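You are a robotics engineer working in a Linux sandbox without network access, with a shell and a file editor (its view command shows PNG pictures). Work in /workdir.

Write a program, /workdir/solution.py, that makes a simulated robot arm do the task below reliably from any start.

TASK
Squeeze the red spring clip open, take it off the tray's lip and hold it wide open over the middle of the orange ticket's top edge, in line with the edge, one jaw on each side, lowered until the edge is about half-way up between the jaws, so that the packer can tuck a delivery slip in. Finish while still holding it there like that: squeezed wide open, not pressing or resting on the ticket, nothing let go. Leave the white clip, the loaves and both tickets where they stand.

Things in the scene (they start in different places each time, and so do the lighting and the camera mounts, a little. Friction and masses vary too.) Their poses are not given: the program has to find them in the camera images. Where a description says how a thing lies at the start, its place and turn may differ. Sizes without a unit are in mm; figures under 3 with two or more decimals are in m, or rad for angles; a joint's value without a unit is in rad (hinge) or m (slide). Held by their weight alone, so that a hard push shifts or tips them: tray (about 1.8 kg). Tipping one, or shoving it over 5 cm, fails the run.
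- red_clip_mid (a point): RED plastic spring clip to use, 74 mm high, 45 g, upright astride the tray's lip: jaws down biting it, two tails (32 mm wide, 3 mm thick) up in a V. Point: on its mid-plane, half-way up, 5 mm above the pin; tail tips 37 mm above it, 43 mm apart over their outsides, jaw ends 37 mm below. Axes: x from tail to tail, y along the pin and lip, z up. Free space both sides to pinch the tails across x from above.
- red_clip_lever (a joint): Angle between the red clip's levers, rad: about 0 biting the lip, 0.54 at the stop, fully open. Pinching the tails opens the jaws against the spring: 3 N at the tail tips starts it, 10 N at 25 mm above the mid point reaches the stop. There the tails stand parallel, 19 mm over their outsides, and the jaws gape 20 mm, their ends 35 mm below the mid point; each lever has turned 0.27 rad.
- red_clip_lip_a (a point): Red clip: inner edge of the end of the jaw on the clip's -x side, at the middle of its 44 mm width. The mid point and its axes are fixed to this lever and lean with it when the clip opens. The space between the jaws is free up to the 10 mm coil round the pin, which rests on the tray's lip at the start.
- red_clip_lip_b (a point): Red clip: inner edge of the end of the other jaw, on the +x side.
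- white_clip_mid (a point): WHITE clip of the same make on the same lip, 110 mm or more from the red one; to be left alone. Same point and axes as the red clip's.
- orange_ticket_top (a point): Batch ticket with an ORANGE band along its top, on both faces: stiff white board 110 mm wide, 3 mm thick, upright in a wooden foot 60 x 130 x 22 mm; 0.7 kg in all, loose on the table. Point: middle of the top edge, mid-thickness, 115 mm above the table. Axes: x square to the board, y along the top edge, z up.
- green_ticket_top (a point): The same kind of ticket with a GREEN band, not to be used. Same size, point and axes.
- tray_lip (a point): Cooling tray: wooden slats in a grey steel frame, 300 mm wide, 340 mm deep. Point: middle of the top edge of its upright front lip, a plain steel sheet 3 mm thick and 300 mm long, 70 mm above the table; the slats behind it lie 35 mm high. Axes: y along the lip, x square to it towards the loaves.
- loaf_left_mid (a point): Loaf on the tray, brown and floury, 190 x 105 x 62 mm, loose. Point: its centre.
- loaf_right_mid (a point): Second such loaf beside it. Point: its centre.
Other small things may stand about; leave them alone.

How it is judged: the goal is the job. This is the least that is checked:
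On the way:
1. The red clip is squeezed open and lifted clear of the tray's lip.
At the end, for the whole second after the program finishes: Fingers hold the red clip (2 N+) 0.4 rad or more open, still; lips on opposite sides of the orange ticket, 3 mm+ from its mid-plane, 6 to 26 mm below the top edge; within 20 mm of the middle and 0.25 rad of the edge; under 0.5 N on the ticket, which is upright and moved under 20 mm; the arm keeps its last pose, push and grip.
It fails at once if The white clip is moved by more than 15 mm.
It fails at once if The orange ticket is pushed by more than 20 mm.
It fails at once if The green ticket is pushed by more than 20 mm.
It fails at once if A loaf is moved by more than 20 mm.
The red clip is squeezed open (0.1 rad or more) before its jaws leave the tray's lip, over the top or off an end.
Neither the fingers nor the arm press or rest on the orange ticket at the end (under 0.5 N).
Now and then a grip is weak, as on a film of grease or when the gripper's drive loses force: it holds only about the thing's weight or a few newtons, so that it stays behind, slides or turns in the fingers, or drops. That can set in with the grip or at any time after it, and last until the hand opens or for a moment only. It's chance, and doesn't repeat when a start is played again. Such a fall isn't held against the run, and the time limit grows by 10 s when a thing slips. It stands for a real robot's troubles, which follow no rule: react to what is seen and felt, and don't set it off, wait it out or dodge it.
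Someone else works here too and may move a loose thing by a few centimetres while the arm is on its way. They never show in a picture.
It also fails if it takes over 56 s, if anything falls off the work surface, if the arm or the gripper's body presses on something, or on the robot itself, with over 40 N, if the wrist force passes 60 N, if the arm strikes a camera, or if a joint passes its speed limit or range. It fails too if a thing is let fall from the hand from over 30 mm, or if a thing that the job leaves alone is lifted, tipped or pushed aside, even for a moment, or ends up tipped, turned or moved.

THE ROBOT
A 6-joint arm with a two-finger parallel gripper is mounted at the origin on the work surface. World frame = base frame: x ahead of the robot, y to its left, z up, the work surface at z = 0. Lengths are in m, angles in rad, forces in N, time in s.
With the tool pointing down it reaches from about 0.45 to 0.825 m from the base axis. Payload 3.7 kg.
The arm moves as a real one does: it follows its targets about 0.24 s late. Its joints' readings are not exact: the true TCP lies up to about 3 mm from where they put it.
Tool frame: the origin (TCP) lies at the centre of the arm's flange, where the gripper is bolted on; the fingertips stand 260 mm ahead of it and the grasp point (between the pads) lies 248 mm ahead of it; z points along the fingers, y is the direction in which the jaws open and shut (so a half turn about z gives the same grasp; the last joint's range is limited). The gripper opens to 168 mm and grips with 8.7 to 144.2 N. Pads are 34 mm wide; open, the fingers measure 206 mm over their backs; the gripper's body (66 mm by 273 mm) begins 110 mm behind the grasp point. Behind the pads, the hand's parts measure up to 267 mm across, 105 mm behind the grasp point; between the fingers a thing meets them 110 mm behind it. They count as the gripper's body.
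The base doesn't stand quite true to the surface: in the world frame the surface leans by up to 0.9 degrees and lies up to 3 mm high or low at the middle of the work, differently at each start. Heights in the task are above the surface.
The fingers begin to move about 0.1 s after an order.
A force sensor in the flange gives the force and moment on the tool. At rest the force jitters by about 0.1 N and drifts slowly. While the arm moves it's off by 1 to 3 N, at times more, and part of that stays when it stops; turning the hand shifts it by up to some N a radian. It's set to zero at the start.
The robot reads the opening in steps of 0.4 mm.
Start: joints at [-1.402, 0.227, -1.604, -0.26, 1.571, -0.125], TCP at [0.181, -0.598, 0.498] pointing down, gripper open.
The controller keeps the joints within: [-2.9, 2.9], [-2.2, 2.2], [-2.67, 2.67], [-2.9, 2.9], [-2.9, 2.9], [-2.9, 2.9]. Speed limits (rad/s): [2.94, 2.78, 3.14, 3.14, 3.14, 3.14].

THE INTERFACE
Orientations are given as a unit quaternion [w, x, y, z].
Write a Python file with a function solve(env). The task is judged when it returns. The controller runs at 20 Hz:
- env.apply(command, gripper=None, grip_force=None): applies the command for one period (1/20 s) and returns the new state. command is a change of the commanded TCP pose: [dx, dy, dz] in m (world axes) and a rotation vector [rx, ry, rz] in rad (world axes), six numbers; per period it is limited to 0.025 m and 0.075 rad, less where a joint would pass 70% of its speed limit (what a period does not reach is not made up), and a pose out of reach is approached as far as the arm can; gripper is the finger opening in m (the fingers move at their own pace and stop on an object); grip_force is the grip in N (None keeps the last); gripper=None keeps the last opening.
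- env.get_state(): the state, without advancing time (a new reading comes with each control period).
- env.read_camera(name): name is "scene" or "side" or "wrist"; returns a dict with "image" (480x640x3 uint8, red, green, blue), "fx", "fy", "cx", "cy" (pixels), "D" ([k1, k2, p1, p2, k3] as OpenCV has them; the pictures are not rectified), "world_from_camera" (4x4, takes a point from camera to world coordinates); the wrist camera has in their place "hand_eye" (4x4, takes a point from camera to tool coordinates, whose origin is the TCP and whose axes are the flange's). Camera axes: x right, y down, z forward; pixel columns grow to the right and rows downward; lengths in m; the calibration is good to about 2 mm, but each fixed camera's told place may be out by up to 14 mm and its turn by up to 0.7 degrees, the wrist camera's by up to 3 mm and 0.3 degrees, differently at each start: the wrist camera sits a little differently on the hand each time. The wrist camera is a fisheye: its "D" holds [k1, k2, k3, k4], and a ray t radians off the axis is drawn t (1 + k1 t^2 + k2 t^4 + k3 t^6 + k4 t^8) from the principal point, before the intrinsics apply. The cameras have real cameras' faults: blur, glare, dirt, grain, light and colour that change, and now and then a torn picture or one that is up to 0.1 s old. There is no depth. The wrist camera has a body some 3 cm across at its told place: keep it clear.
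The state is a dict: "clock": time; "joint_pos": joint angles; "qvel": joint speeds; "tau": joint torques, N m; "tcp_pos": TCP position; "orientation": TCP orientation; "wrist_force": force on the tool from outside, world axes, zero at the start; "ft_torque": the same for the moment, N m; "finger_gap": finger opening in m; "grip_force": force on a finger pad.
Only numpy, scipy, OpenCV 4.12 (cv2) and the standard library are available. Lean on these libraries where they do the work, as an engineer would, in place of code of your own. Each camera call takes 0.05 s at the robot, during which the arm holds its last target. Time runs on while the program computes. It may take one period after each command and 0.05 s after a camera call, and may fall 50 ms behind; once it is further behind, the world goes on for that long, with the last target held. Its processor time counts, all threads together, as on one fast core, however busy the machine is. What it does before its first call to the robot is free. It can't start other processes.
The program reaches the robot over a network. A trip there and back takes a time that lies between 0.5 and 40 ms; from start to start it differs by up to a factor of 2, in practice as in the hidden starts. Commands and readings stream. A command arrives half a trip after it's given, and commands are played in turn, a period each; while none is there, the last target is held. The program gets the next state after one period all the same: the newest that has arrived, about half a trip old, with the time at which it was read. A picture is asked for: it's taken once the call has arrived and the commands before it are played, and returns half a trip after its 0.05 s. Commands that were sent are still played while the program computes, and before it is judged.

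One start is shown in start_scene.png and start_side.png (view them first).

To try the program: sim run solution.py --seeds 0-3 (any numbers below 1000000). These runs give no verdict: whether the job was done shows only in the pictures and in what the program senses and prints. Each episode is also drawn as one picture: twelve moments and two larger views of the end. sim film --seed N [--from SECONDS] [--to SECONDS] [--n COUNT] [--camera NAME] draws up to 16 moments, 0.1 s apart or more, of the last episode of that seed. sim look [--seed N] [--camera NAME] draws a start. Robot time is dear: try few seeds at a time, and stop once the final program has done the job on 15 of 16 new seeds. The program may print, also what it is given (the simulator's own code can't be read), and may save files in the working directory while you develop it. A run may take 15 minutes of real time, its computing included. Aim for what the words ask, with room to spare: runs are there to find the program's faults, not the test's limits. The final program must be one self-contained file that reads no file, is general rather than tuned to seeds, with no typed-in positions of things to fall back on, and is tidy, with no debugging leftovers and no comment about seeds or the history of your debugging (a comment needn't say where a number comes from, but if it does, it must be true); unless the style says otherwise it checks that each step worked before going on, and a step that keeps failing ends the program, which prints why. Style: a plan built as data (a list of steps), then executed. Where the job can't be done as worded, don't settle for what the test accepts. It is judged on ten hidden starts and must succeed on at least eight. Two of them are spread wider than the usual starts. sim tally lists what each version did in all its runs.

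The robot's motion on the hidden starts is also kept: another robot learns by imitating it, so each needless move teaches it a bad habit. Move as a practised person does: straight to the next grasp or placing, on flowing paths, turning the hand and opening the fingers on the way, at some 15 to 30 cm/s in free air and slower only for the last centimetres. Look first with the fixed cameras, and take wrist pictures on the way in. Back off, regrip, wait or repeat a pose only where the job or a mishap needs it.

View /workdir/start_scene.png

View /workdir/start_side.png

```bash
cd /workdir; ls -la; sim --help; sim run --help; sim look --help; sim film --help; nproc; python3 -c "import matplotlib; print(1)"; python3 -V
```

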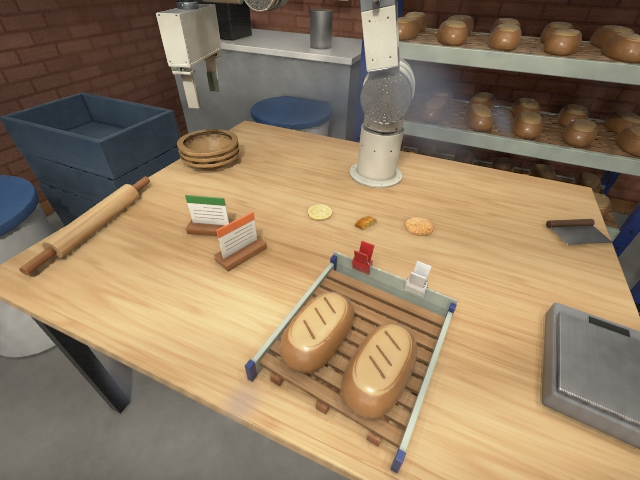

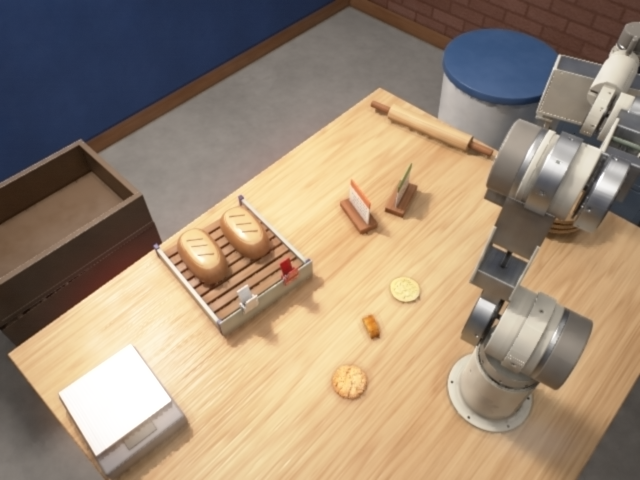

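```text
total 788
drwxr-xr-x  3 agent agent   4096 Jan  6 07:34 .
drwxr-xr-x 23 root  root    4096 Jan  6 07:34 ..
drwxr-xr-x  2 agent agent   4096 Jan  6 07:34 pics
-rw-r--r--  1 agent agent 424942 Jan  1  1970 start_scene.png
-rw-r--r--  1 agent agent 367012 Jan  1  1970 start_side.png
usage: sim [-h] {run,look,film,tally} ...

positional arguments:
  {run,look,film,tally}

options:
  -h, --help            show this help message and exit
usage: sim run [-h] [--seeds SEEDS] [--film] program

positional arguments:
  program

options:
  -h, --help     show this help message and exit
  --seeds SEEDS
  --film
usage: sim look [-h] [--seed SEED] [--camera CAMERA]

options:
  -h, --help       show this help message and exit
  --seed SEED
  --camera CAMERA
usage: sim film [-h] [--seed SEED] [--from START] [--to STOP] [--n N]
                [--camera CAMERA]

options:
  -h, --help       show this help message and exit
  --seed SEED
  --from START
  --to STOP
  --n N
  --camera CAMERA
4
Python 3.13.15
Traceback (most recent call last):
  File "<string>", line 1, in <module>
    import matplotlib; print(1)
    ^^^^^^^^^^^^^^^^^
ModuleNotFoundError: No module named 'matplotlib'
```

```bash
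cd /workdir; for s in 0 1 2 3; do sim look --seed $s; done; sim look --seed 0 --camera wrist; ls -la pics; python3 -c "import cv2,scipy,numpy;print(cv2.__version__,scipy.__version__,numpy.__version__)"
```

```text
picture: /workdir/pics/look_1.png
picture: /workdir/pics/look_2.png
picture: /workdir/pics/look_3.png
picture: /workdir/pics/look_4.png
picture: /workdir/pics/look_5.png
total 1884
drwxr-xr-x 2 agent agent   4096 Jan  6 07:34 .
drwxr-xr-x 3 agent agent   4096 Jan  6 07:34 ..
-rw-r--r-- 1 agent agent 603940 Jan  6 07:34 look_1.png
-rw-r--r-- 1 agent agent 364688 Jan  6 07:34 look_2.png
-rw-r--r-- 1 agent agent 348611 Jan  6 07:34 look_3.png
-rw-r--r-- 1 agent agent 358969 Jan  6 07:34 look_4.png
-rw-r--r-- 1 agent agent 231113 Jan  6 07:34 look_5.png
4.12.0 1.16.1 2.3.5
```

View /workdir/pics/look_1.png

View /workdir/pics/look_2.png

View /workdir/pics/look_3.png

View /workdir/pics/look_4.png

View /workdir/pics/look_5.png

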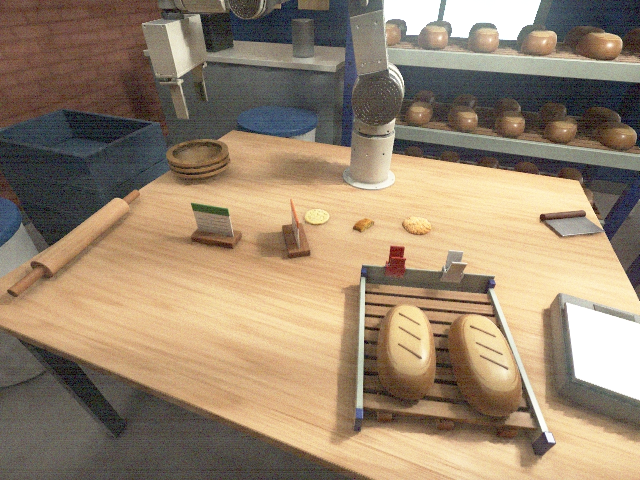

